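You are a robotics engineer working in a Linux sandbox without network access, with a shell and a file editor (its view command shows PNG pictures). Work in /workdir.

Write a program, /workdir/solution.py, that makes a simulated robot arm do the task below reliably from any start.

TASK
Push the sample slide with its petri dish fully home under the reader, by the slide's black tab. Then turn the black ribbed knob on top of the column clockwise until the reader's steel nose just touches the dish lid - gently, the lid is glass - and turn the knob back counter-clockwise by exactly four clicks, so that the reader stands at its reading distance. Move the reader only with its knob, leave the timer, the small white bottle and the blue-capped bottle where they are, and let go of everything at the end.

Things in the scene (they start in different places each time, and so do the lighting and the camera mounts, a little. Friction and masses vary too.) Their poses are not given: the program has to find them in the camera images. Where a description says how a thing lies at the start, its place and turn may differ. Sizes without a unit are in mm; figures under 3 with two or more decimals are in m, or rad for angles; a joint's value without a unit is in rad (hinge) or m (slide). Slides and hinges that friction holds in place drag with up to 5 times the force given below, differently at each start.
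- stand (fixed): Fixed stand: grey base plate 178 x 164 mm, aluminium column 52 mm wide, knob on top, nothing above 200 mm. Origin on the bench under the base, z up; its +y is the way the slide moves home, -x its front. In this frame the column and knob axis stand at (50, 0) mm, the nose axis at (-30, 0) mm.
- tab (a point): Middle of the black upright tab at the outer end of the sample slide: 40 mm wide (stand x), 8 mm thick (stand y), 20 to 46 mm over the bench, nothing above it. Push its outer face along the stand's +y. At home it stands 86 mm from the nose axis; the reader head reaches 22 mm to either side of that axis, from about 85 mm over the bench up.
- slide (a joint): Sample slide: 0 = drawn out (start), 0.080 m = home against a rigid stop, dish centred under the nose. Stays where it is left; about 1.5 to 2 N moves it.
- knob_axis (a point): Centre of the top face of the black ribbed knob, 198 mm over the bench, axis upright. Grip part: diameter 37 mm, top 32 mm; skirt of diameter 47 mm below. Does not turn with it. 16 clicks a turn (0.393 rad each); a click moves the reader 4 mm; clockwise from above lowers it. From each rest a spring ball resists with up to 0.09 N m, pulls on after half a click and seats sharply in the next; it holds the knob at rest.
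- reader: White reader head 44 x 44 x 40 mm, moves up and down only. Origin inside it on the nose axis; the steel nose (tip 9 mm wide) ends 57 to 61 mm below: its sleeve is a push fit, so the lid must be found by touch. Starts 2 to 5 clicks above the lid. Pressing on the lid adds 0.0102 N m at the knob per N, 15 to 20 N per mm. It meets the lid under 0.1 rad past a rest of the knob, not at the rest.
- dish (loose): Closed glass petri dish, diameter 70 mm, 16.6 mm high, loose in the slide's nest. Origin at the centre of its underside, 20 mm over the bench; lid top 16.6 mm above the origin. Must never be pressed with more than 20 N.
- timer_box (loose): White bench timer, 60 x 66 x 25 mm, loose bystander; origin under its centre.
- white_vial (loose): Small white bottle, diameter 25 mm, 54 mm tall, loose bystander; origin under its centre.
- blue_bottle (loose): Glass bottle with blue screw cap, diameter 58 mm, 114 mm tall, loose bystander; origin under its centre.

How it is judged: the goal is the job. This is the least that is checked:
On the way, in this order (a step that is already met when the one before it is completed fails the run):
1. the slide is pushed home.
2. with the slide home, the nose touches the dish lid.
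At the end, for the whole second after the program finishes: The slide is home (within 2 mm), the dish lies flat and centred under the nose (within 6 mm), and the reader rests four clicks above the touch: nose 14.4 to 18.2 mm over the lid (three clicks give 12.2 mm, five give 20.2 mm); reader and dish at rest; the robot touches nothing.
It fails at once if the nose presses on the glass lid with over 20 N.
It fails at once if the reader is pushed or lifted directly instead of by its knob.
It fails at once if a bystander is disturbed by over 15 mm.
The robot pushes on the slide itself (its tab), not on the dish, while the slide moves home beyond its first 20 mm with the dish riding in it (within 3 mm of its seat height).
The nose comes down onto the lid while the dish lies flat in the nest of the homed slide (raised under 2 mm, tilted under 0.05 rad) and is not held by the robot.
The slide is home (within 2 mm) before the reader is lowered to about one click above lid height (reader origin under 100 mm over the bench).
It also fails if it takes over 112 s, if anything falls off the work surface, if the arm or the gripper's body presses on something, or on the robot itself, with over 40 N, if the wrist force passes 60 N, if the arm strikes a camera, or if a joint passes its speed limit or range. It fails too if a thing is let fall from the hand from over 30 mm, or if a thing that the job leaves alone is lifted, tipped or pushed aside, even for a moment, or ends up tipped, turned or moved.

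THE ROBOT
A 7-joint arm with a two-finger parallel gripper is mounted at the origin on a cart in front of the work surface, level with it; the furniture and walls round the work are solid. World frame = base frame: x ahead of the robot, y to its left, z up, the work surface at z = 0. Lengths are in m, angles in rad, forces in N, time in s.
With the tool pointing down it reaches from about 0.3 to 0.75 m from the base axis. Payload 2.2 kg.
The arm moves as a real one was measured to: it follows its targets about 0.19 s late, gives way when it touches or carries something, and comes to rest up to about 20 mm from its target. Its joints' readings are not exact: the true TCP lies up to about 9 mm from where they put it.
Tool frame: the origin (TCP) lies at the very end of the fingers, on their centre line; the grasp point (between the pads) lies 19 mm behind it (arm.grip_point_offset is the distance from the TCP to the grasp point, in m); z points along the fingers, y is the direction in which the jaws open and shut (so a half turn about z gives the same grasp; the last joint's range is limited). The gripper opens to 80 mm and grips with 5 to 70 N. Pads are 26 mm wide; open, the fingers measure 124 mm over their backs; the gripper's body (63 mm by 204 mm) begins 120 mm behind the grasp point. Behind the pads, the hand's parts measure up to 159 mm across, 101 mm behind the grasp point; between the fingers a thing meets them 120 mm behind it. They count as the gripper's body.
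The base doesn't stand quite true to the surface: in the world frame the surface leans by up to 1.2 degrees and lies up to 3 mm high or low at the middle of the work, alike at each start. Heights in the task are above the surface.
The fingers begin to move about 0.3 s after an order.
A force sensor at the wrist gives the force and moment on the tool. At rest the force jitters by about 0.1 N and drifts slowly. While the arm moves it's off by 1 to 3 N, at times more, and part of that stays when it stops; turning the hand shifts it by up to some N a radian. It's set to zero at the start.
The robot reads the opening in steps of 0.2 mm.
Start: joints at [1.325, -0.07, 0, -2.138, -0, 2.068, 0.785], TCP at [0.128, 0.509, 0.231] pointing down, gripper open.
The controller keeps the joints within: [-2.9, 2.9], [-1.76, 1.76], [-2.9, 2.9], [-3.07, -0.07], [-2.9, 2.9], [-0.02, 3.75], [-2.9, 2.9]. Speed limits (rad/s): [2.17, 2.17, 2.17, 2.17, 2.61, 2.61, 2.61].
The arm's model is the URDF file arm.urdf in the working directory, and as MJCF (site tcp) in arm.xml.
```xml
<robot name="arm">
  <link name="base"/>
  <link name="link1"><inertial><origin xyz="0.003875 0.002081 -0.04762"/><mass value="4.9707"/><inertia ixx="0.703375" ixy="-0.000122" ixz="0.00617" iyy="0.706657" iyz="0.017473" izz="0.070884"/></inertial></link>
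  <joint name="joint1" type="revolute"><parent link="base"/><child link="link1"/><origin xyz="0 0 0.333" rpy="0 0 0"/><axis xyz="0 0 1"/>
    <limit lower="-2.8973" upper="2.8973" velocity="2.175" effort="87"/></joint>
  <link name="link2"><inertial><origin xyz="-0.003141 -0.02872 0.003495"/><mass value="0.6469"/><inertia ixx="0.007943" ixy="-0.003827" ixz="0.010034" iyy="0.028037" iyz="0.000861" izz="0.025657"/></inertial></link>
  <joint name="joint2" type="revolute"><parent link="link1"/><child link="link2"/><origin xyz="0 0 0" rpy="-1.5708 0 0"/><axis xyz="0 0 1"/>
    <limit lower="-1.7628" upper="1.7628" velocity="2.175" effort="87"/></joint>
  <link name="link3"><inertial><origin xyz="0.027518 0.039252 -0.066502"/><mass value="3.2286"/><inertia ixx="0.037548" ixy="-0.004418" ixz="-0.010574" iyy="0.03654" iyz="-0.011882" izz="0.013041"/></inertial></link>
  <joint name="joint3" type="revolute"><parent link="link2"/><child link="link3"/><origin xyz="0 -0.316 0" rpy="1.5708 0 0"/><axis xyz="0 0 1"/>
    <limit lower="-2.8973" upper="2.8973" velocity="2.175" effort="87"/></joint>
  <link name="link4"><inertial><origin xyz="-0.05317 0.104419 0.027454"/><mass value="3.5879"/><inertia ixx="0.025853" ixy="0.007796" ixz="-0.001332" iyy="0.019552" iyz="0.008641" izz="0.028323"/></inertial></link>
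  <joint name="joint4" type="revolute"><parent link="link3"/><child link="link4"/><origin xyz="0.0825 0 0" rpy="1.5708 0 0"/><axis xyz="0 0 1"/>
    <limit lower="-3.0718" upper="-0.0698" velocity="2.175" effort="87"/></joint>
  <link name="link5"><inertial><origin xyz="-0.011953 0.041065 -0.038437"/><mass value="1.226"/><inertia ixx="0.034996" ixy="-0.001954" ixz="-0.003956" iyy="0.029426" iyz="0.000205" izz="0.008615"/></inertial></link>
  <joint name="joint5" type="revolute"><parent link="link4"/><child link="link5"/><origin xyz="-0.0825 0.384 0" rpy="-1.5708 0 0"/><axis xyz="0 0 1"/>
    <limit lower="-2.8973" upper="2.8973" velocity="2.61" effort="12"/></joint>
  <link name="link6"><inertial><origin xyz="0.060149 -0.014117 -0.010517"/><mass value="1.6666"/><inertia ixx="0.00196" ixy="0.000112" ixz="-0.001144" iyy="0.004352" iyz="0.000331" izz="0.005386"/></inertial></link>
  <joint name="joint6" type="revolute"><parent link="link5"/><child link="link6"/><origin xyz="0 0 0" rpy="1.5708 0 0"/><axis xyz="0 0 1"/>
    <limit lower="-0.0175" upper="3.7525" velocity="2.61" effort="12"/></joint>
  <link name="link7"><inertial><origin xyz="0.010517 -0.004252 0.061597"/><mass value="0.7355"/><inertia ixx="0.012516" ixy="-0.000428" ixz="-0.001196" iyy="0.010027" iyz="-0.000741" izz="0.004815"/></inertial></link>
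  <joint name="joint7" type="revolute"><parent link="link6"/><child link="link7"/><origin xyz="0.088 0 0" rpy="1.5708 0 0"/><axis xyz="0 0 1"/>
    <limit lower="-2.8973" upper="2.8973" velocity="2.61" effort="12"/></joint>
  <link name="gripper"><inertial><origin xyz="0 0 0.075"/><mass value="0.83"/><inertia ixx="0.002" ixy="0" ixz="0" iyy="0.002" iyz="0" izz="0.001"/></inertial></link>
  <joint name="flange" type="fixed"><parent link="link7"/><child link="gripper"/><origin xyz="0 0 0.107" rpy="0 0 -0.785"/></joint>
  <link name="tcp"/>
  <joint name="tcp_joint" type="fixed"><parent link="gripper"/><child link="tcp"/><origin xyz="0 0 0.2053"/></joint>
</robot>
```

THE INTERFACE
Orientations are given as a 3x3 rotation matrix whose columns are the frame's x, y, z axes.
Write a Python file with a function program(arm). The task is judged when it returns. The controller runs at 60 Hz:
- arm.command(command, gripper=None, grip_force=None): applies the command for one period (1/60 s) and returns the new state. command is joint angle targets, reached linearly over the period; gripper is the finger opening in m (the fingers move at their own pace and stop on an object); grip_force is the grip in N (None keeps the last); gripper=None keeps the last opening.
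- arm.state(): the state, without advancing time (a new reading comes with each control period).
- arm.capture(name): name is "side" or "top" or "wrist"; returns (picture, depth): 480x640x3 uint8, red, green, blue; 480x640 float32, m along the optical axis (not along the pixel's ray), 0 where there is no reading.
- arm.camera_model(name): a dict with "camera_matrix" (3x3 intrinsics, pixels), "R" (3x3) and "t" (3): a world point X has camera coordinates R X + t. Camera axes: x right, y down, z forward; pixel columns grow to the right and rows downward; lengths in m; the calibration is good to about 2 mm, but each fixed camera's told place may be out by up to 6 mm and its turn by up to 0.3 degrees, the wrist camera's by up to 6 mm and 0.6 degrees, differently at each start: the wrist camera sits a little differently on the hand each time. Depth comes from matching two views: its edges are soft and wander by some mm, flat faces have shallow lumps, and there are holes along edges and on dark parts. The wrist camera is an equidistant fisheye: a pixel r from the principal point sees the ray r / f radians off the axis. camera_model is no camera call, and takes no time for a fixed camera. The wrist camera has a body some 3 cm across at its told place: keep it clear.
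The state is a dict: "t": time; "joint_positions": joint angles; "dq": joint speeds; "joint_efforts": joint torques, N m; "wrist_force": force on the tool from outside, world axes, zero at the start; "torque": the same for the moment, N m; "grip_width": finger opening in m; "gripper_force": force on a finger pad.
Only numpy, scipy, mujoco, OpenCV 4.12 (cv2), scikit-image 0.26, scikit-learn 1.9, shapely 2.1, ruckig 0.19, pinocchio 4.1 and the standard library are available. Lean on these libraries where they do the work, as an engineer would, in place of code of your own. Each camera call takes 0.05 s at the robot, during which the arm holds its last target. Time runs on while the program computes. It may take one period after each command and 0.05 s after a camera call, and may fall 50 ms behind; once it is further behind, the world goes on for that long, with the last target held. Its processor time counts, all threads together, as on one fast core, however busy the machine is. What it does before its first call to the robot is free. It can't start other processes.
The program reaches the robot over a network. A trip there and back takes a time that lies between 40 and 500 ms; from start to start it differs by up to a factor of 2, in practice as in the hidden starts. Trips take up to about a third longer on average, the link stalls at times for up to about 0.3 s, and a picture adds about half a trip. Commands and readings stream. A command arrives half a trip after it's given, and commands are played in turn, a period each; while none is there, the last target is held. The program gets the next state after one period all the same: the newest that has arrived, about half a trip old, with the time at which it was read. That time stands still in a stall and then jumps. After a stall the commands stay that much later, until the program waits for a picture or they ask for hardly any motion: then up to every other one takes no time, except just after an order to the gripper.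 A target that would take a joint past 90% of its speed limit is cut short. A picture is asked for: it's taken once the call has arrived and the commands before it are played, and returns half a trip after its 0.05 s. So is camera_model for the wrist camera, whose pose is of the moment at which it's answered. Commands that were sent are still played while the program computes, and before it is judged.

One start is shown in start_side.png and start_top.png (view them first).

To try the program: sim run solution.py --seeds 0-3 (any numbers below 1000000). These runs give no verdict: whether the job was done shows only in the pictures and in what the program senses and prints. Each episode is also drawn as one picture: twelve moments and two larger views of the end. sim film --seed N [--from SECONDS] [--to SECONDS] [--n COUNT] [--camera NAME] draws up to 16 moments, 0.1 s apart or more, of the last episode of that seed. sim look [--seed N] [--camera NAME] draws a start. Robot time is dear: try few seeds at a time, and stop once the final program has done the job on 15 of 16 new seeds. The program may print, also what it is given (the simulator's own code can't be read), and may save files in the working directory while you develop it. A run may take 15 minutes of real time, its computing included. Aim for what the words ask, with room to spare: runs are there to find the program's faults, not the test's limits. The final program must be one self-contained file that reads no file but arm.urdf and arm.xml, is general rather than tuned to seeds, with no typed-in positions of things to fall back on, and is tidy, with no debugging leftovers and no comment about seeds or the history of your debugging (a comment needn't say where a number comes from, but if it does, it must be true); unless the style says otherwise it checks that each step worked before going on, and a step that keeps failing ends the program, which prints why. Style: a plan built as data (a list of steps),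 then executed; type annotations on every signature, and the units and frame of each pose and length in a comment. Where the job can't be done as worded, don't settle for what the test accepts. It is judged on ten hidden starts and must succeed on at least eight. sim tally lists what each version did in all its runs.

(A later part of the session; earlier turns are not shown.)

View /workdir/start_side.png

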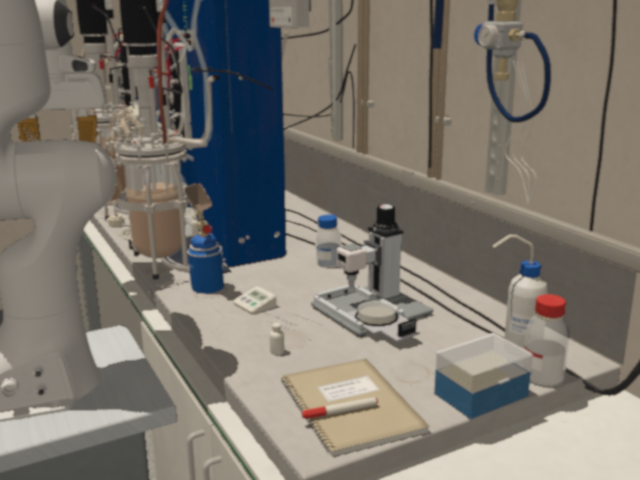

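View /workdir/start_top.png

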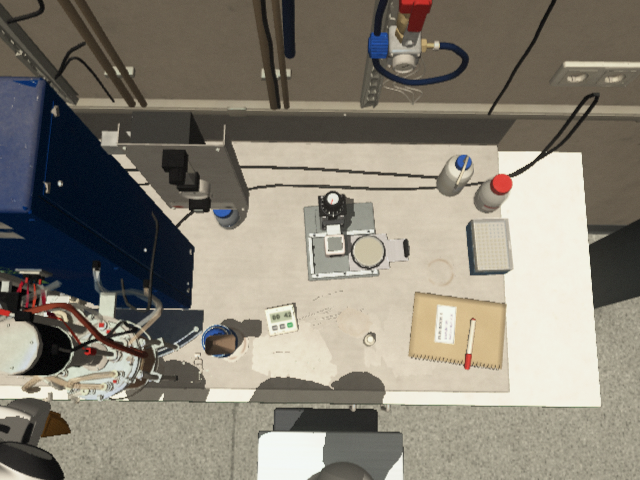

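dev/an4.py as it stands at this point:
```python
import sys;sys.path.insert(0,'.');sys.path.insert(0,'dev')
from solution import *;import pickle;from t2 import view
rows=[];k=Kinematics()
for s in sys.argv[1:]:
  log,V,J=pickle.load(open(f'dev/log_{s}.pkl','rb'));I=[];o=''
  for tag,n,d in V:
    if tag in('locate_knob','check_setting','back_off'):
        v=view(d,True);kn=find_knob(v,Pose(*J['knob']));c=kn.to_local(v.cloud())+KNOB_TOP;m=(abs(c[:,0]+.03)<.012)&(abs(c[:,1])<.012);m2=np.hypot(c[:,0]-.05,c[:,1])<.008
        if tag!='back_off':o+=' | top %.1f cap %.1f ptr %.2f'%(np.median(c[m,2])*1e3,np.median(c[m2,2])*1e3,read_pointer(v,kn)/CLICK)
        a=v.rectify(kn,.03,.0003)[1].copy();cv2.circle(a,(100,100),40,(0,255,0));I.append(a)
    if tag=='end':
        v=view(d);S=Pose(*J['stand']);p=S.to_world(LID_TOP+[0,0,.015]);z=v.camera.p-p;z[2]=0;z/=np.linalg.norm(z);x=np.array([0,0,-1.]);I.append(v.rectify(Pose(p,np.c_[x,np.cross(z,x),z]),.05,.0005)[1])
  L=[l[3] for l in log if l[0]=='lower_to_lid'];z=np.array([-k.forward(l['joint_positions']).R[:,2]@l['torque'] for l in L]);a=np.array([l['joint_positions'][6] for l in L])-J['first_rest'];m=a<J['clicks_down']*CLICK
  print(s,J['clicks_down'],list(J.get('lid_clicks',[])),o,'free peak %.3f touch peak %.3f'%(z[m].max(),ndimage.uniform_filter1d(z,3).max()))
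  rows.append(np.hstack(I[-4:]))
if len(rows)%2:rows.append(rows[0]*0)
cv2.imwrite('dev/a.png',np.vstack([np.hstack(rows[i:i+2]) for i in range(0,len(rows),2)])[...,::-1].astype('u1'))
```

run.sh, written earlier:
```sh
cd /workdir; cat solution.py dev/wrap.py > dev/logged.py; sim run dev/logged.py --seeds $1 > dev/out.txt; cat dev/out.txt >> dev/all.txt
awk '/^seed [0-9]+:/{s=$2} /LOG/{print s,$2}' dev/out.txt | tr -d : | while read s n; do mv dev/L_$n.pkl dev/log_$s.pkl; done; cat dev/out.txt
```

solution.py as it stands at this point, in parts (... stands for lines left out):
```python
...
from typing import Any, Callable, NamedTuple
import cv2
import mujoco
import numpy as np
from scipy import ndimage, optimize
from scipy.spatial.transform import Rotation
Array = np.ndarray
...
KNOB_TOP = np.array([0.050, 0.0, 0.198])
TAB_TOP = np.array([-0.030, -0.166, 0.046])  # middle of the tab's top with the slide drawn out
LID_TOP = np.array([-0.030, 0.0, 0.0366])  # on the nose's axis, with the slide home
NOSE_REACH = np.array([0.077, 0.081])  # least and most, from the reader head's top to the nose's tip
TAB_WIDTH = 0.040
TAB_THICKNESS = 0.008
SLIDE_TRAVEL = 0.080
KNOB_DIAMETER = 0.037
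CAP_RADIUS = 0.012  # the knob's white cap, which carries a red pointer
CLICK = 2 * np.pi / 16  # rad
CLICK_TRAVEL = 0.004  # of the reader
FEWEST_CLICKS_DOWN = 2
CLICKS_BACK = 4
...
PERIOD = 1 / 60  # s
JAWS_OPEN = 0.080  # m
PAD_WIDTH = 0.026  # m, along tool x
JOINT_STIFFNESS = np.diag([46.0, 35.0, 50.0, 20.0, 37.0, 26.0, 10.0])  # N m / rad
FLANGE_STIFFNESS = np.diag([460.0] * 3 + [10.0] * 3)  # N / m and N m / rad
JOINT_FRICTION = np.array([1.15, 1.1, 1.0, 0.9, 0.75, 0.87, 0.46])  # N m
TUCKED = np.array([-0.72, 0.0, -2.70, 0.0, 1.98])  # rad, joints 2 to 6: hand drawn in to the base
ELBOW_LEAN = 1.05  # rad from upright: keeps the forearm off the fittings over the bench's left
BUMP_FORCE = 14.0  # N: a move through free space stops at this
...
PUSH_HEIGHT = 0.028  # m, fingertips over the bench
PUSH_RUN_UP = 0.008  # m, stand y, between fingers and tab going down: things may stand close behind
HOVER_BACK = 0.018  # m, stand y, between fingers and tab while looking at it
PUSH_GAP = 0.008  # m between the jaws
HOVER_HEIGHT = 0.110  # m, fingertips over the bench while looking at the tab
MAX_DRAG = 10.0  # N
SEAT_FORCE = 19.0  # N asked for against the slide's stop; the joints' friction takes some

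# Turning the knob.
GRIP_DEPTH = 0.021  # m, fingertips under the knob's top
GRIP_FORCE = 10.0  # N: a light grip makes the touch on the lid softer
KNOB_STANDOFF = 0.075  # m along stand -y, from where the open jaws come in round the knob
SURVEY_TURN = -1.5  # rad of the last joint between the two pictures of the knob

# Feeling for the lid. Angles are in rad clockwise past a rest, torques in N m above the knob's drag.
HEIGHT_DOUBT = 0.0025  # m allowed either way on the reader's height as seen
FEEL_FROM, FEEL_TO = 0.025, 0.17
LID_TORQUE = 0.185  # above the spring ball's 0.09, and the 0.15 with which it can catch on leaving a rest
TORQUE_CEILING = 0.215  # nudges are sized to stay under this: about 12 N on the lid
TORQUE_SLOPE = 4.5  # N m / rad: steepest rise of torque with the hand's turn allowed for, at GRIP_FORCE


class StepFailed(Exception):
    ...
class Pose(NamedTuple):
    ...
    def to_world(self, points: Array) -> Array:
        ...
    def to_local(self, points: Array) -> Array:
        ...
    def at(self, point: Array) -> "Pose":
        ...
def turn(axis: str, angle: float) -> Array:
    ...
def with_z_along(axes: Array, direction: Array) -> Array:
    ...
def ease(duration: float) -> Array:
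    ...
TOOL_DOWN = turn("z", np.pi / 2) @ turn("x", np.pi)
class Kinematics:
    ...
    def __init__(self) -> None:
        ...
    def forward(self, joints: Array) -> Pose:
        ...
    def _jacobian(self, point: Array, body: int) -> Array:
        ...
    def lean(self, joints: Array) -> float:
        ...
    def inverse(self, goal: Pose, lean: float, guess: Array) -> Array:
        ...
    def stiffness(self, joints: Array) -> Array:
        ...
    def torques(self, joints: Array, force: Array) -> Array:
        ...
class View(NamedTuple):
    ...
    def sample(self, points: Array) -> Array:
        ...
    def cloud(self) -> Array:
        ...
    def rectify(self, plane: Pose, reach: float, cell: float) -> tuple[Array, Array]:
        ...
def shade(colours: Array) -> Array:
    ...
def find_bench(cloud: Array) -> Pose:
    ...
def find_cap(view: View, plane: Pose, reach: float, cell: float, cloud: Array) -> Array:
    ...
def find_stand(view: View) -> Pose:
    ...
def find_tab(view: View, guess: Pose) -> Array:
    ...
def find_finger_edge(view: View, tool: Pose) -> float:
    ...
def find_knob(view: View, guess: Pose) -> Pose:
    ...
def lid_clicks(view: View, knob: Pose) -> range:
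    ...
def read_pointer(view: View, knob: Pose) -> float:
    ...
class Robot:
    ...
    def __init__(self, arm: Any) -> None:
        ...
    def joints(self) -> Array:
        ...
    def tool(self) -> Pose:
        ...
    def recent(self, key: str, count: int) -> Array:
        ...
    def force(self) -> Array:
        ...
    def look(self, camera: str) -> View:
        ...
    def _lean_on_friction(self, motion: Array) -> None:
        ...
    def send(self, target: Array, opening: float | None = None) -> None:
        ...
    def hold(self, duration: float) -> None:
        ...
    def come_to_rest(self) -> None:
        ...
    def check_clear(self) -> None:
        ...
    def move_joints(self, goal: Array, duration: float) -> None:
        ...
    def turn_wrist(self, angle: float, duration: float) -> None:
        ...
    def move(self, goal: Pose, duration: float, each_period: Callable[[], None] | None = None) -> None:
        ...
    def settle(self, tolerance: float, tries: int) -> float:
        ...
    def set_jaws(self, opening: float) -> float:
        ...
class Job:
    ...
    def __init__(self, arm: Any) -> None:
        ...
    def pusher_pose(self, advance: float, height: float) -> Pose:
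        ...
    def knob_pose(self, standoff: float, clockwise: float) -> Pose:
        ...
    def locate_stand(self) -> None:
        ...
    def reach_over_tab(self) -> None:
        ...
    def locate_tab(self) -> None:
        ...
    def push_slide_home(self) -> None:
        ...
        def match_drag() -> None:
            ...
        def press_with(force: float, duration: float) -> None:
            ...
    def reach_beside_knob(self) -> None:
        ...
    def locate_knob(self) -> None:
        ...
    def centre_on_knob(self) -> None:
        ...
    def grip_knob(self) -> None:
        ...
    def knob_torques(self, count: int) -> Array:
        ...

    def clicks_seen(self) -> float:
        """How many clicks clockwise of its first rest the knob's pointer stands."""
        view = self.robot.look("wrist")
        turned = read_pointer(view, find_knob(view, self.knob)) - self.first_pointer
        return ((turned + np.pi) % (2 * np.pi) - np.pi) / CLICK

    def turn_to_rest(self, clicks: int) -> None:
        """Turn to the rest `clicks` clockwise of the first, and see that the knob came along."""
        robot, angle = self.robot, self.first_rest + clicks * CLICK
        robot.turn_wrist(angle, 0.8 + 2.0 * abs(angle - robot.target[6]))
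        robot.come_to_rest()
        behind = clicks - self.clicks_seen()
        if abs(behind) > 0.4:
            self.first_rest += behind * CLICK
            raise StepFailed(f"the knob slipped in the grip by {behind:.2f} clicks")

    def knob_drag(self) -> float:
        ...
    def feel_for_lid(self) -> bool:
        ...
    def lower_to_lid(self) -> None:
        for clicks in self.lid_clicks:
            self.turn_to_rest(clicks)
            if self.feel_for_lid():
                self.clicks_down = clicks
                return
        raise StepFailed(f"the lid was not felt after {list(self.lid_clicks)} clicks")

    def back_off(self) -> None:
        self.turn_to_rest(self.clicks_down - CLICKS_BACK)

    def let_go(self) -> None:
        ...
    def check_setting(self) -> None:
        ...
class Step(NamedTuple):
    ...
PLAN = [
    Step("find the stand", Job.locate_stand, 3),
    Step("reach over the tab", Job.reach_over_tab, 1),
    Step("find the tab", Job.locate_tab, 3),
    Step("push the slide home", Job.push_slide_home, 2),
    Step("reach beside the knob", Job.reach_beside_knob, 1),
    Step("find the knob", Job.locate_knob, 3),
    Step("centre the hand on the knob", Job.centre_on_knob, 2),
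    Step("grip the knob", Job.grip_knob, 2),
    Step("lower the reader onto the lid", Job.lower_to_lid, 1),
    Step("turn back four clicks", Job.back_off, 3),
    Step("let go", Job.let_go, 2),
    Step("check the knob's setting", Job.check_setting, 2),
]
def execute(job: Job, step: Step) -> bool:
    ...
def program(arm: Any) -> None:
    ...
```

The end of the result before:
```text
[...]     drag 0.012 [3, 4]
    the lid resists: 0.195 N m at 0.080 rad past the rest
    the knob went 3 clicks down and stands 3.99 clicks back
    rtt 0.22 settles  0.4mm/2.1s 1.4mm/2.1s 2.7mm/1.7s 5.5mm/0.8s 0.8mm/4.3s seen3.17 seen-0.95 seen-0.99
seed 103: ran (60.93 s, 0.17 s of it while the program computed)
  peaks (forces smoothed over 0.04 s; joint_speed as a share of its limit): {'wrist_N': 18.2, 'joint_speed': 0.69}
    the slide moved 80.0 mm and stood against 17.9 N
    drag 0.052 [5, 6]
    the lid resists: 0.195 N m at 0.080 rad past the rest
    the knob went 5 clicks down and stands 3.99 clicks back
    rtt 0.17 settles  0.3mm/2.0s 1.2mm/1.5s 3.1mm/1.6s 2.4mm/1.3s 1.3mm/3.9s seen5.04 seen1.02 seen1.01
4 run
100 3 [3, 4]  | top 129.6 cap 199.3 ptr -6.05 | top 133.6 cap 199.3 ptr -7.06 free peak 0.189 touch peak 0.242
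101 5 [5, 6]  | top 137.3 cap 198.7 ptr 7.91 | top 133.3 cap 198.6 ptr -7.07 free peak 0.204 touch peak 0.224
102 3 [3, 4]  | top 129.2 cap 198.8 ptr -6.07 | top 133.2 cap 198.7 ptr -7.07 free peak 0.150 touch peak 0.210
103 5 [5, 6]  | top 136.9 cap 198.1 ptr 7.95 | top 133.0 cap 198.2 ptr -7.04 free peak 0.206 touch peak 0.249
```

```bash
cd /workdir; python3 - <<'E'
s=open('solution.py').read()
def rep(a,b,n=1):
    global s
    assert s.count(a)==n,(a,s.count(a))
    s=s.replace(a,b)
rep('''clicks: int) -> None:
        """Turn to the rest `clicks` clockwise of the first, and see that the knob came along."""''','''clicks: int, speed: float) -> None:
        """Turn at `speed` (rad/s) to the rest `clicks` clockwise of the first; see that the knob came along."""''')
rep("0.8 + 2.0 * abs(angle - robot.target[6]))","0.6 + abs(angle - robot.target[6]) / speed)")
rep('''        for clicks in self.lid_clicks:
            self.turn_to_rest(clicks)''','''        self.turn_to_rest(self.lid_clicks[0] - 1, TURN_SPEED)
        for clicks in self.lid_clicks:
            self.turn_to_rest(clicks, CREEP_SPEED)''')
rep("self.clicks_down - CLICKS_BACK)","self.clicks_down - CLICKS_BACK, TURN_SPEED)")
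rep('''pictures of the knob
''','''pictures of the knob
TURN_SPEED = 0.45  # rad/s
CREEP_SPEED = 0.14  # rad/s, over the click before feeling for the lid, which measures the knob's drag
''')
open('solution.py','w').write(s)
E
for r in 200-203 204-207; do bash dev/run.sh $r | grep -v -e done -e LOG -e drawn -e printed; done; python3 dev/an4.py $(seq 200 207)
```

View /workdir/dev/a.png

```bash
cd /workdir; sed -n '1,75p;315,660p' solution.py
```

```text
seed 200: ran (65.23 s, 0.17 s of it while the program computed)
  peaks (forces smoothed over 0.04 s; joint_speed as a share of its limit): {'wrist_N': 16.22, 'joint_speed': 0.69}
    the slide moved 80.5 mm and stood against 16.2 N
    drag 0.006 [5, 6]
    the lid resists: 0.211 N m at 0.086 rad past the rest
    the knob went 5 clicks down and stands 4.02 clicks back
    rtt 0.23 settles  0.6mm/1.8s 2.5mm/1.7s 2.4mm/1.6s 5.2mm/0.8s 0.2mm/3.7s seen4.02 seen5.03 seen1.01 seen0.98
seed 201: ran (58.75 s, 0.17 s of it while the program computed)
  peaks (forces smoothed over 0.04 s; joint_speed as a share of its limit): {'wrist_N': 17.68, 'joint_speed': 0.73}
    the slide moved 80.0 mm and stood against 17.4 N
    drag 0.031 [2, 3]
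    the lid resists: 0.185 N m at 0.076 rad past the rest
    the knob went 2 clicks down and stands 3.97 clicks back
    rtt 0.17 settles  0.9mm/1.8s 1.5mm/1.6s 2.7mm/1.0s 5.9mm/1.4s 0.7mm/3.7s seen1.14 seen2.15 seen-1.86 seen-1.97
seed 202: ran (59.68 s, 0.18 s of it while the program computed)
  peaks (forces smoothed over 0.04 s; joint_speed as a share of its limit): {'wrist_N': 17.4, 'joint_speed': 0.73}
    the slide moved 80.5 mm and stood against 17.3 N
    drag 0.011 [2, 3]
    the lid resists: 0.201 N m at 0.074 rad past the rest
    the knob went 2 clicks down and stands 4.00 clicks back
    rtt 0.16 settles  0.5mm/1.7s 3.1mm/1.6s 3.0mm/1.5s 6.2mm/1.3s 0.6mm/3.3s seen1.14 seen2.13 seen-1.85 seen-2.00
seed 203: ran (58.35 s, 0.2 s of it while the program computed)
  peaks (forces smoothed over 0.04 s; joint_speed as a share of its limit): {'wrist_N': 20.06, 'joint_speed': 0.73}
    the slide moved 80.0 mm and stood against 19.8 N
    drag 0.025 [2, 3]
    the lid resists: 0.205 N m at 0.067 rad past the rest
    the knob went 2 clicks down and stands 4.01 clicks back
    rtt 0.20 settles  0.5mm/1.9s 1.2mm/1.7s 2.6mm/0.4s 5.5mm/0.8s 0.3mm/2.4s seen1.17 seen2.16 seen-1.86 seen-2.01
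4 run
seed 204: ran (64.33 s, 0.19 s of it while the program computed)
  peaks (forces smoothed over 0.04 s; joint_speed as a share of its limit): {'wrist_N': 17.57, 'joint_speed': 0.69}
    the slide moved 80.0 mm and stood against 17.5 N
    drag 0.007 [3, 4]
    the lid resists: 0.188 N m at 0.072 rad past the rest
    the knob went 3 clicks down and stands 4.00 clicks back
    rtt 0.25 settles  0.3mm/2.1s 3.2mm/2.0s 3.1mm/1.7s 6.8mm/1.5s 0.5mm/3.1s seen2.12 seen3.10 seen-0.92 seen-1.00
seed 205: ran (60.2 s, 0.2 s of it while the program computed)
  peaks (forces smoothed over 0.04 s; joint_speed as a share of its limit): {'wrist_N': 16.56, 'joint_speed': 0.7}
    the slide moved 80.0 mm and stood against 16.7 N
    drag 0.040 [4, 5]
    the lid resists: 0.194 N m at 0.073 rad past the rest
    the knob went 4 clicks down and stands 4.03 clicks back
    rtt 0.15 settles  0.4mm/1.9s 1.7mm/1.4s 3.0mm/1.3s 6.0mm/0.7s 1.2mm/3.5s seen3.05 seen4.05 seen0.03 seen-0.03
seed 206: ran (64.9 s, 0.21 s of it while the program computed)
  peaks (forces smoothed over 0.04 s; joint_speed as a share of its limit): {'wrist_N': 17.56, 'joint_speed': 0.69}
    the slide moved 80.5 mm and stood against 17.6 N
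    drag -0.001 [3, 4]
    the lid resists: 0.204 N m at 0.081 rad past the rest
    the knob went 3 clicks down and stands 3.99 clicks back
    rtt 0.24 settles  0.4mm/2.0s 3.1mm/2.0s 3.1mm/1.8s 6.9mm/1.6s 0.5mm/3.1s seen2.06 seen3.09 seen-0.88 seen-0.99
seed 207: ran (62.63 s, 0.17 s of it while the program computed)
  peaks (forces smoothed over 0.04 s; joint_speed as a share of its limit): {'wrist_N': 17.59, 'joint_speed': 0.69}
    the slide moved 80.0 mm and stood against 17.6 N
    drag 0.016 [3, 4]
    the lid resists: 0.204 N m at 0.066 rad past the rest
    the knob went 3 clicks down and stands 4.01 clicks back
    rtt 0.20 settles  0.6mm/1.8s 3.1mm/1.8s 1.8mm/1.5s 4.3mm/0.7s 0.7mm/4.3s seen2.08 seen3.06 seen-0.93 seen-1.01
4 run
200 5 [5, 6]  | top 137.3 cap 198.9 ptr 7.93 | top 133.4 cap 198.9 ptr -7.10 free peak 0.165 touch peak 0.220
201 2 [2, 3]  | top 125.1 cap 198.3 ptr -5.08 | top 133.1 cap 198.3 ptr -7.05 free peak 0.165 touch peak 0.217
202 2 [2, 3]  | top 125.6 cap 199.2 ptr -5.10 | top 133.6 cap 199.2 ptr -7.10 free peak 0.161 touch peak 0.214
203 2 [2, 3]  | top 125.1 cap 198.3 ptr -5.04 | top 133.0 cap 198.4 ptr -7.06 free peak 0.155 touch peak 0.233
204 3 [3, 4]  | top 128.7 cap 197.8 ptr -6.07 | top 132.7 cap 197.8 ptr -7.06 free peak 0.158 touch peak 0.199
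205 4 [4, 5]  | top 132.8 cap 197.9 ptr -7.05 | top 132.9 cap 198.0 ptr -7.07 free peak 0.181 touch peak 0.236
206 3 [3, 4]  | top 129.2 cap 198.5 ptr -6.10 | top 133.1 cap 198.6 ptr -7.09 free peak 0.159 touch peak 0.205
207 3 [3, 4]  | top 129.4 cap 198.8 ptr -6.02 | top 133.2 cap 198.9 ptr -7.03 free peak 0.154 touch peak 0.222
```

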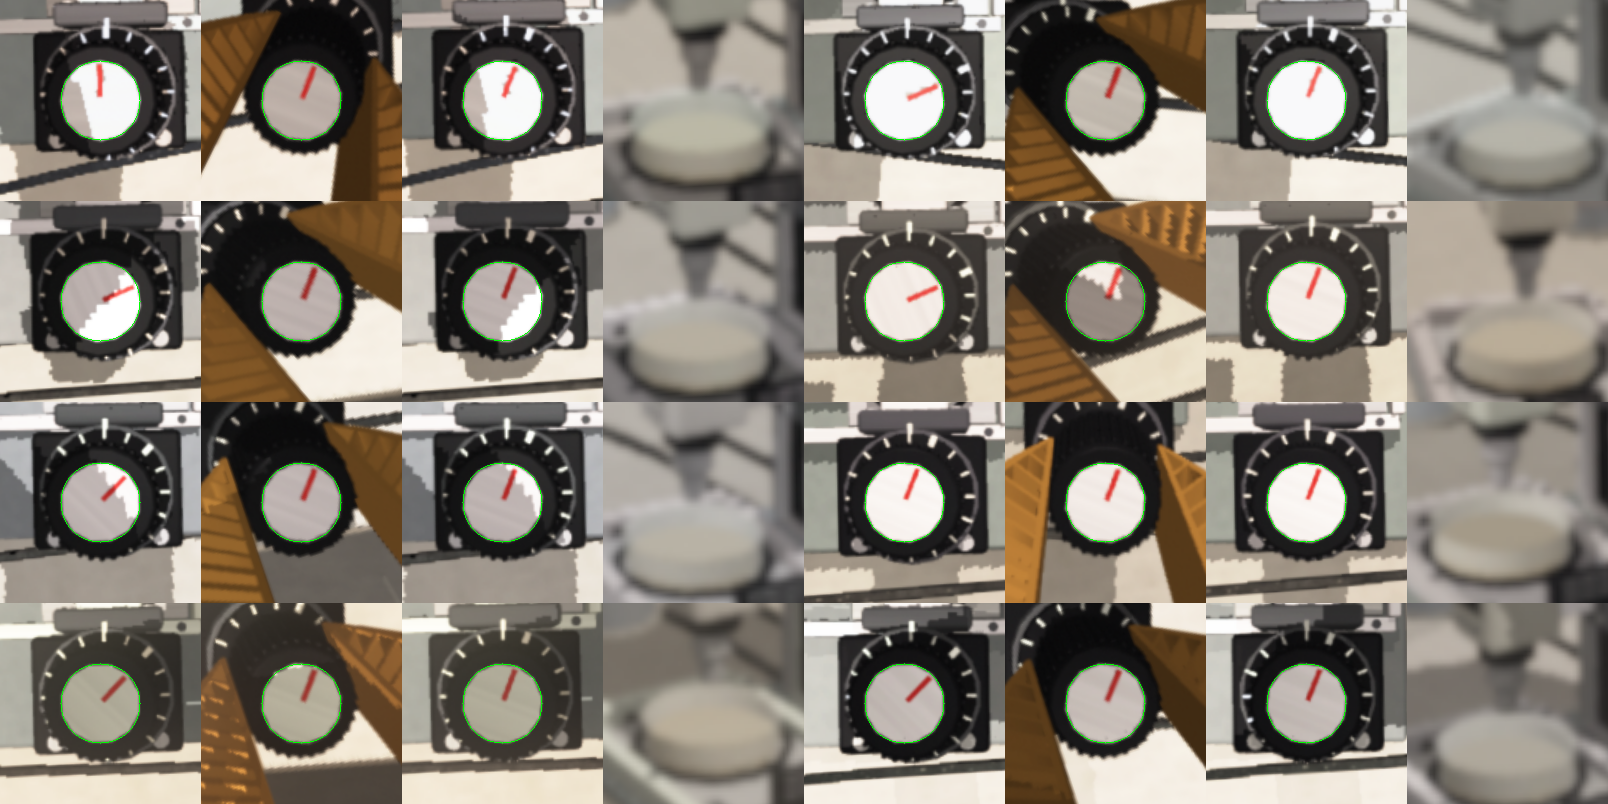

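```text
"""Push the sample slide home, touch the dish lid with the reader, and back off four clicks.

Units are m, rad, s, N and N m throughout. Frames:
  world: the robot's base frame, z up.
  stand: origin on the bench under the base plate, z up, +y the way the slide moves home.
  tool:  origin at the fingertips (TCP), z along the fingers, y the way the jaws open.
With the tool pointing down, a positive turn of the last joint is clockwise from above.
"""
from typing import Any, Callable, NamedTuple

import cv2
import mujoco
import numpy as np
from scipy import ndimage, optimize
from scipy.spatial.transform import Rotation

Array = np.ndarray

# The apparatus. Points are in m in the stand frame, sizes in m.
KNOB_TOP = np.array([0.050, 0.0, 0.198])
TAB_TOP = np.array([-0.030, -0.166, 0.046])  # middle of the tab's top with the slide drawn out
LID_TOP = np.array([-0.030, 0.0, 0.0366])  # on the nose's axis, with the slide home
NOSE_REACH = np.array([0.077, 0.081])  # least and most, from the reader head's top to the nose's tip
TAB_WIDTH = 0.040
TAB_THICKNESS = 0.008
SLIDE_TRAVEL = 0.080
KNOB_DIAMETER = 0.037
CAP_RADIUS = 0.012  # the knob's white cap, which carries a red pointer
CLICK = 2 * np.pi / 16  # rad
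CLICK_TRAVEL = 0.004  # of the reader
FEWEST_CLICKS_DOWN = 2
CLICKS_BACK = 4

# The robot. Stiffness and friction were fitted to logged joint errors and torques.
PERIOD = 1 / 60  # s
JAWS_OPEN = 0.080  # m
PAD_WIDTH = 0.026  # m, along tool x
JOINT_STIFFNESS = np.diag([46.0, 35.0, 50.0, 20.0, 37.0, 26.0, 10.0])  # N m / rad
FLANGE_STIFFNESS = np.diag([460.0] * 3 + [10.0] * 3)  # N / m and N m / rad
JOINT_FRICTION = np.array([1.15, 1.1, 1.0, 0.9, 0.75, 0.87, 0.46])  # N m
TUCKED = np.array([-0.72, 0.0, -2.70, 0.0, 1.98])  # rad, joints 2 to 6: hand drawn in to the base
ELBOW_LEAN = 1.05  # rad from upright: keeps the forearm off the fittings over the bench's left
BUMP_FORCE = 14.0  # N: a move through free space stops at this

# Pushing the slide.
PUSH_HEIGHT = 0.028  # m, fingertips over the bench
PUSH_RUN_UP = 0.008  # m, stand y, between fingers and tab going down: things may stand close behind
HOVER_BACK = 0.018  # m, stand y, between fingers and tab while looking at it
PUSH_GAP = 0.008  # m between the jaws
HOVER_HEIGHT = 0.110  # m, fingertips over the bench while looking at the tab
MAX_DRAG = 10.0  # N
SEAT_FORCE = 19.0  # N asked for against the slide's stop; the joints' friction takes some

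# Turning the knob.
GRIP_DEPTH = 0.021  # m, fingertips under the knob's top
GRIP_FORCE = 10.0  # N: a light grip makes the touch on the lid softer
KNOB_STANDOFF = 0.075  # m along stand -y, from where the open jaws come in round the knob
SURVEY_TURN = -1.5  # rad of the last joint between the two pictures of the knob
TURN_SPEED = 0.45  # rad/s
CREEP_SPEED = 0.14  # rad/s, over the click before feeling for the lid, which measures the knob's drag

# Feeling for the lid. Angles are in rad clockwise past a rest, torques in N m above the knob's drag.
HEIGHT_DOUBT = 0.0025  # m allowed either way on the reader's height as seen
FEEL_FROM, FEEL_TO = 0.025, 0.17
LID_TORQUE = 0.185  # above the spring ball's 0.09, and the 0.15 with which it can catch on leaving a rest
TORQUE_CEILING = 0.215  # nudges are sized to stay under this: about 12 N on the lid
TORQUE_SLOPE = 4.5  # N m / rad: steepest rise of torque with the hand's turn allowed for, at GRIP_FORCE


class StepFailed(Exception):
    """A step did not have the effect it should have had."""


# ---------------------------------------------------------------- geometry


def read_pointer(view: View, knob: Pose) -> float:
    """Bearing (rad, clockwise from the x of `knob`) of the red pointer on the knob's cap."""
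    grid, colours = view.rectify(knob, CAP_RADIUS, 0.0002)
    redness = (colours[..., 0] - colours[..., 1]) / (colours[..., 0] + 10)
    on_cap = np.linalg.norm(grid, axis=2) < 0.9 * CAP_RADIUS
    red = grid[on_cap & (redness > np.median(redness[on_cap]) + 0.2)]
    if len(red) < 40:
        raise StepFailed("the knob's pointer cannot be seen")
    x, y, _ = red.mean(axis=0)
    return float(-np.arctan2(y, x))


# ---------------------------------------------------------------- moving

class Robot:
    """Streams joint targets, offset so that the soft arm overcomes its own friction and sag."""

    def __init__(self, arm: Any) -> None:
        self.arm = arm
        self.kinematics = Kinematics()
        self.state = arm.state()
        self.readings = [self.state]  # oldest first, without the repeats that a stalled link gives
        self.target = self.joints.copy()  # rad: where the joints should be
        self.friction = np.zeros(7)  # N m added against joint friction
        self.sag = np.zeros(7)  # N m added against loads the controller does not know of
        self.press = np.zeros(3)  # N, world: force the fingertips should exert

    @property
    def joints(self) -> Array:
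        return self.state["joint_positions"]

    def tool(self) -> Pose:
        """The tool's frame according to the joint readings."""
        return self.kinematics.forward(self.joints)

    def recent(self, key: str, count: int) -> Array:
        """The last `count` readings of `key`, oldest first."""
        return np.array([reading[key] for reading in self.readings[-count:]])

    def force(self) -> Array:
        """Smoothed force on the tool (N, world)."""
        return self.recent("wrist_force", 6).mean(axis=0)

    def look(self, camera: str) -> View:
        colour, depth = self.arm.capture(camera)
        model = self.arm.camera_model(camera)
        return View(colour.astype(np.float32), depth, model["camera_matrix"],
                    Pose(-model["R"].T @ model["t"], model["R"].T), camera == "wrist")

    def _lean_on_friction(self, motion: Array) -> None:
        """Shift the friction torques the way the joints should move; 0.003 rad builds them up fully."""
        self.friction = np.clip(self.friction + JOINT_FRICTION * motion / 0.003, -JOINT_FRICTION, JOINT_FRICTION)

    def send(self, target: Array, opening: float | None = None) -> None:
        """Aim at `target` (rad) for one period; `opening` (m) is an order to the jaws."""
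        self._lean_on_friction(target - self.target)
        self.target = target
        torques = self.friction + self.sag + self.kinematics.torques(target, self.press)
        command = target + np.linalg.solve(self.kinematics.stiffness(target), torques)
        self.state = self.arm.command(command, opening, None if opening is None else GRIP_FORCE)
        if self.state["t"] > self.readings[-1]["t"]:
            self.readings.append(self.state)

    def hold(self, duration: float) -> None:
        """Keep the target until `duration` (s) worth of new readings has come in."""
        wanted = len(self.readings) + round(duration / PERIOD)
        while len(self.readings) < wanted:
            self.send(self.target)

    def come_to_rest(self) -> None:
        """Return once every command has been played and the joints are seen to stand still."""
        self.arm.camera_model("wrist")  # answered only after the commands before it are played
        self.hold(0.2)
        for _ in range(round(1.5 / PERIOD)):
            if np.abs(self.recent("dq", 5)).max() < 0.01:
                return
            self.send(self.target)

    def check_clear(self) -> None:
        if np.linalg.norm(self.force()) > BUMP_FORCE:
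            raise StepFailed(f"the hand met something, force {self.force().round(1)} N")

    def move_joints(self, goal: Array, duration: float) -> None:
        start = self.target
        for progress in ease(duration):
            self.send(start + progress * (goal - start))

    def turn_wrist(self, angle: float, duration: float) -> None:
        """Take the last joint to `angle` (rad)."""
        self.move_joints(np.r_[self.target[:6], angle], duration)

    def move(self, goal: Pose, duration: float, each_period: Callable[[], None] | None = None) -> None:
        """Take the tool to `goal` (world) in a straight line, ending with the elbow leaning out."""
        start, lean = self.kinematics.forward(self.target), self.kinematics.lean(self.target)
        twist = cv2.Rodrigues(goal.R @ start.R.T)[0]
        for progress in ease(duration):
            pose = Pose(start.p + progress * (goal.p - start.p), cv2.Rodrigues(progress * twist)[0] @ start.R)
            self.send(self.kinematics.inverse(pose, lean + progress * (ELBOW_LEAN - lean), self.target))
            if each_period:
                each_period()

    def settle(self, tolerance: float, tries: int) -> float:
        """Work the tool to within `tolerance` (m) of its target; returns how far off it stays.

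        Both the fingertips and a point 0.1 m up the tool's axis count, so that tilt does too.
        """
        marks = np.array([[0, 0, 0], [0, 0, -0.1]])  # m, tool
        wanted = self.kinematics.forward(self.target).to_world(marks)
        while True:
            self.come_to_rest()
            miss = float(np.linalg.norm(self.tool().to_world(marks) - wanted, axis=1).max())
            if miss < tolerance or tries == 0:
                return miss
            tries -= 1
            self.check_clear()
            error = self.target - self.joints
            leaning = self.friction * np.sign(error) > 0.9 * JOINT_FRICTION  # friction already made up for
            self.sag += 0.8 * self.kinematics.stiffness(self.target) @ (error * leaning)
            self._lean_on_friction(0.7 * error)
            self.hold(0.1)

    def set_jaws(self, opening: float) -> float:
        """Order the jaws to `opening` (m) and return the width (m) at which they stop."""
        self.send(self.target, opening)
        self.hold(0.4)
        self.come_to_rest()
        for _ in range(round(2.5 / PERIOD)):
            if np.ptp(self.recent("grip_width", 12)) < 0.0003:
                break
            self.send(self.target)
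        return self.state["grip_width"]


# ---------------------------------------------------------------- the job

class Job:
    """The steps of the job, and what each has found out for the later ones."""
    stand: Pose  # the stand's frame as the top camera places it
    tab: Pose  # middle of the drawn-out tab's top as the wrist camera places it, stand axes
    finger_edge: float = PAD_WIDTH / 2  # m, tool x: the edge that pushes, as the wrist camera places it
    knob: Pose  # middle of the knob's top as the wrist camera places it, z along its axis
    first_pointer: float  # rad clockwise: the knob's pointer before any turning
    lid_clicks: range  # clicks down after which the lid may be met
    first_rest: float  # rad: the last joint when the knob was gripped
    clicks_down: int  # clicks from the knob's first rest to the last rest above the lid

    def __init__(self, arm: Any) -> None:
        self.robot = Robot(arm)

    def pusher_pose(self, advance: float, height: float) -> Pose:
        """Tool pose (world) with the fingers' edge `advance` (m, stand y) past the drawn-out
        tab's outer face and their tips `height` (m) over the bench.

        Far out, the hand tilts towards the robot so that its body clears the bottles at the back.
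        """
        tilt = np.interp(self.tab.p[0], [0.52, 0.62], [0.0, 0.45])  # rad, from world x in m
        tip = np.array([0.008 * np.tan(tilt), advance - TAB_THICKNESS / 2 - self.finger_edge,
                        height - TAB_TOP[2]])  # m from the tab's top, stand axes
        return Pose(self.tab.to_world(tip), self.tab.R @ turn("y", -tilt) @ TOOL_DOWN)

    def knob_pose(self, standoff: float, clockwise: float) -> Pose:
        """Tool pose (world) at gripping height, `standoff` (m, stand -y) from the knob's axis
        and turned `clockwise` (rad) about its own."""
        return Pose(self.knob.to_world(np.array([0, -standoff, -GRIP_DEPTH])),
                    self.knob.R @ TOOL_DOWN @ turn("z", clockwise))

    def locate_stand(self) -> None:
        self.stand = find_stand(self.robot.look("top"))
        self.tab = self.stand.at(TAB_TOP)

    def reach_over_tab(self) -> None:
        robot = self.robot
        robot.send(robot.target, PUSH_GAP)
        robot.move_joints(np.r_[robot.target[0], TUCKED, robot.target[6]], 1.2)
        bearing = np.arctan2(self.tab.p[1], self.tab.p[0])  # rad, world
        robot.move_joints(np.r_[bearing, TUCKED, bearing - np.pi / 4], 2.2)
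        robot.move(self.pusher_pose(-HOVER_BACK, HOVER_HEIGHT), 3.2, robot.check_clear)
        if robot.settle(0.004, 2) > 0.015:
            raise StepFailed("the hand did not arrive over the tab")

    def locate_tab(self) -> None:
        view = self.robot.look("wrist")
        self.finger_edge = find_finger_edge(view, self.robot.tool())
        self.tab = Pose(find_tab(view, self.tab), self.stand.R)
        self.knob = self.tab.at(KNOB_TOP - TAB_TOP)

    def push_slide_home(self) -> None:
        robot, inward = self.robot, self.tab.R[:, 1]

        def match_drag() -> None:
            drag = np.clip(-robot.force() @ inward, 0, MAX_DRAG)
            robot.press += 0.04 * (drag * inward - robot.press)

        def press_with(force: float, duration: float) -> None:
            start = robot.press
            for progress in ease(duration):
                robot.press = start + progress * (force * inward - start)
                robot.send(robot.target)

        robot.move(self.pusher_pose(-PUSH_RUN_UP, HOVER_HEIGHT - 0.02), 0.9, robot.check_clear)
        robot.settle(0.002, 2)
        robot.move(self.pusher_pose(-PUSH_RUN_UP, PUSH_HEIGHT), 1.8, robot.check_clear)
        if robot.settle(0.003, 2) > 0.008:
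            raise StepFailed("the fingers did not arrive behind the tab")
        robot.move(self.pusher_pose(SLIDE_TRAVEL, PUSH_HEIGHT), 3.5, match_drag)
        press_with(SEAT_FORCE, 1.5)
        robot.come_to_rest()
        resistance = -robot.force() @ inward
        press_with(0.0, 0.6)
        robot.move(self.pusher_pose(SLIDE_TRAVEL - HOVER_BACK, PUSH_HEIGHT + 0.004), 0.7)
        robot.move(self.pusher_pose(SLIDE_TRAVEL - HOVER_BACK, HOVER_HEIGHT), 0.9)
        robot.come_to_rest()
        home = self.tab.at(np.array([0, SLIDE_TRAVEL, 0]))
        travel = self.tab.to_local(find_tab(robot.look("wrist"), home))[1]
        report = f"the slide moved {travel * 1000:.1f} mm and stood against {resistance:.1f} N"
        if resistance < MAX_DRAG + 1 or travel < SLIDE_TRAVEL - 0.002:
            raise StepFailed(report)
        print(report)

    def reach_beside_knob(self) -> None:
        robot = self.robot
        robot.move(Pose(self.pusher_pose(SLIDE_TRAVEL - HOVER_BACK, KNOB_TOP[2] - GRIP_DEPTH).p,
                        self.stand.R @ TOOL_DOWN), 1.1, robot.check_clear)
        robot.send(robot.target, JAWS_OPEN)
        robot.move(self.knob_pose(KNOB_STANDOFF, 0.0), 1.2, robot.check_clear)
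        if robot.settle(0.006, 1) > 0.015:
            raise StepFailed("the hand did not arrive beside the knob")

    def locate_knob(self) -> None:
        view = self.robot.look("wrist")
        self.knob = find_knob(view, self.knob)
        self.first_pointer = read_pointer(view, self.knob)
        self.lid_clicks = lid_clicks(view, self.knob)

    def centre_on_knob(self) -> None:
        """Put the last joint's axis on the knob's.

        The wrist camera's mounting error turns with the hand and the knob does not, so two
        pictures with a turn of the last joint between them tell the two apart.
        """
        robot = self.robot
        if robot.state["grip_width"] < JAWS_OPEN - 0.005 and robot.set_jaws(JAWS_OPEN) < JAWS_OPEN - 0.005:
            raise StepFailed("the jaws did not open")
        design, seen = [], []
        for clockwise in (0.0, SURVEY_TURN):
            robot.move(self.knob_pose(0.0, clockwise), 1.5, robot.check_clear)
            robot.come_to_rest()
            knob = find_knob(robot.look("wrist"), self.knob)
            design.append(np.c_[np.eye(3), robot.tool().R[:, :2]])
            seen.append(np.c_[knob.p, knob.R[:, 2]])
        centre, axis = np.linalg.lstsq(np.vstack(design), np.vstack(seen), rcond=None)[0][:3].T
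        self.knob = Pose(centre, with_z_along(self.knob.R, axis))
        robot.move(self.knob_pose(0.0, SURVEY_TURN), 0.6, robot.check_clear)
        miss = robot.settle(0.0006, 6)
        if miss > 0.0025:
            raise StepFailed(f"the hand stays {miss * 1000:.1f} mm off the knob's axis")

    def grip_knob(self) -> None:
        self.robot.friction = np.zeros(7)  # no joint is left leaning on its friction
        width = self.robot.set_jaws(0.0)
        if abs(width - KNOB_DIAMETER) > 0.006:
            self.robot.set_jaws(JAWS_OPEN)
            raise StepFailed(f"the jaws stopped at {width * 1000:.1f} mm, which is not the knob")
        self.first_rest = self.robot.joints[6]

    def knob_torques(self, count: int) -> Array:
        """The last `count` readings of the torque (N m) with which the knob resists a clockwise turn."""
        return -self.robot.recent("torque", count) @ self.robot.tool().R[:, 2]

    def clicks_seen(self) -> float:
        """How many clicks clockwise of its first rest the knob's pointer stands."""
        view = self.robot.look("wrist")
        turned = read_pointer(view, find_knob(view, self.knob)) - self.first_pointer
        return ((turned + np.pi) % (2 * np.pi) - np.pi) / CLICK

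    def turn_to_rest(self, clicks: int, speed: float) -> None:
        """Turn at `speed` (rad/s) to the rest `clicks` clockwise of the first; see that the knob came along."""
        robot, angle = self.robot, self.first_rest + clicks * CLICK
        robot.turn_wrist(angle, 0.6 + abs(angle - robot.target[6]) / speed)
        robot.come_to_rest()
        behind = clicks - self.clicks_seen()
        if abs(behind) > 0.4:
            self.first_rest += behind * CLICK
            raise StepFailed(f"the knob slipped in the grip by {behind:.2f} clicks")

    def knob_drag(self) -> float:
        """Mean torque (N m) over the last whole click down, in which the spring ball's cancels."""
        count = len(self.robot.readings)
        angles = self.robot.recent("joint_positions", count)[:, 6]
        since = np.flatnonzero(angles < angles[-1] - CLICK).max(initial=0)
        return float(np.trapezoid(self.knob_torques(count)[since:], angles[since:]) / CLICK)

    def feel_for_lid(self) -> bool:
        """Nudge the knob on from a rest until the lid resists or the ball is nearly over its hump.

        The torque is read at a standstill after each nudge, so a slow link cannot cause an overshoot.
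        """
        robot, rest, drag = self.robot, self.robot.target[6], self.knob_drag()
        past = FEEL_FROM
        while past < FEEL_TO:
            robot.turn_wrist(rest + past, 0.25)
            robot.come_to_rest()
            robot.hold(0.1)
            torque = self.knob_torques(6).mean() - drag
            if torque > LID_TORQUE:
                print(f"the lid resists: {torque:.3f} N m at {past:.3f} rad past the rest")
                return True
            past += min(0.03, (TORQUE_CEILING - torque) / TORQUE_SLOPE)
        return False

    def lower_to_lid(self) -> None:
        self.turn_to_rest(self.lid_clicks[0] - 1, TURN_SPEED)
        for clicks in self.lid_clicks:
            self.turn_to_rest(clicks, CREEP_SPEED)
            if self.feel_for_lid():
                self.clicks_down = clicks
                return
        raise StepFailed(f"the lid was not felt after {list(self.lid_clicks)} clicks")

    def back_off(self) -> None:
        self.turn_to_rest(self.clicks_down - CLICKS_BACK, TURN_SPEED)

    def let_go(self) -> None:
        robot = self.robot
        if robot.set_jaws(JAWS_OPEN) < JAWS_OPEN - 0.005:
            raise StepFailed("the jaws did not open")
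        robot.move(self.knob_pose(0.0, 0.0), 2.2, robot.check_clear)
        robot.move(self.knob_pose(KNOB_STANDOFF, 0.0), 1.2, robot.check_clear)
        robot.come_to_rest()

    def check_setting(self) -> None:
        back = self.clicks_down - self.clicks_seen()
        report = f"the knob went {self.clicks_down} clicks down and stands {back:.2f} clicks back"
        if abs(back - CLICKS_BACK) > 0.3:
            raise StepFailed(report)
        print(report)


class Step(NamedTuple):
    name: str
    action: Callable[[Job], None]  # raises StepFailed unless it is seen to have worked
    tries: int


PLAN = [
```

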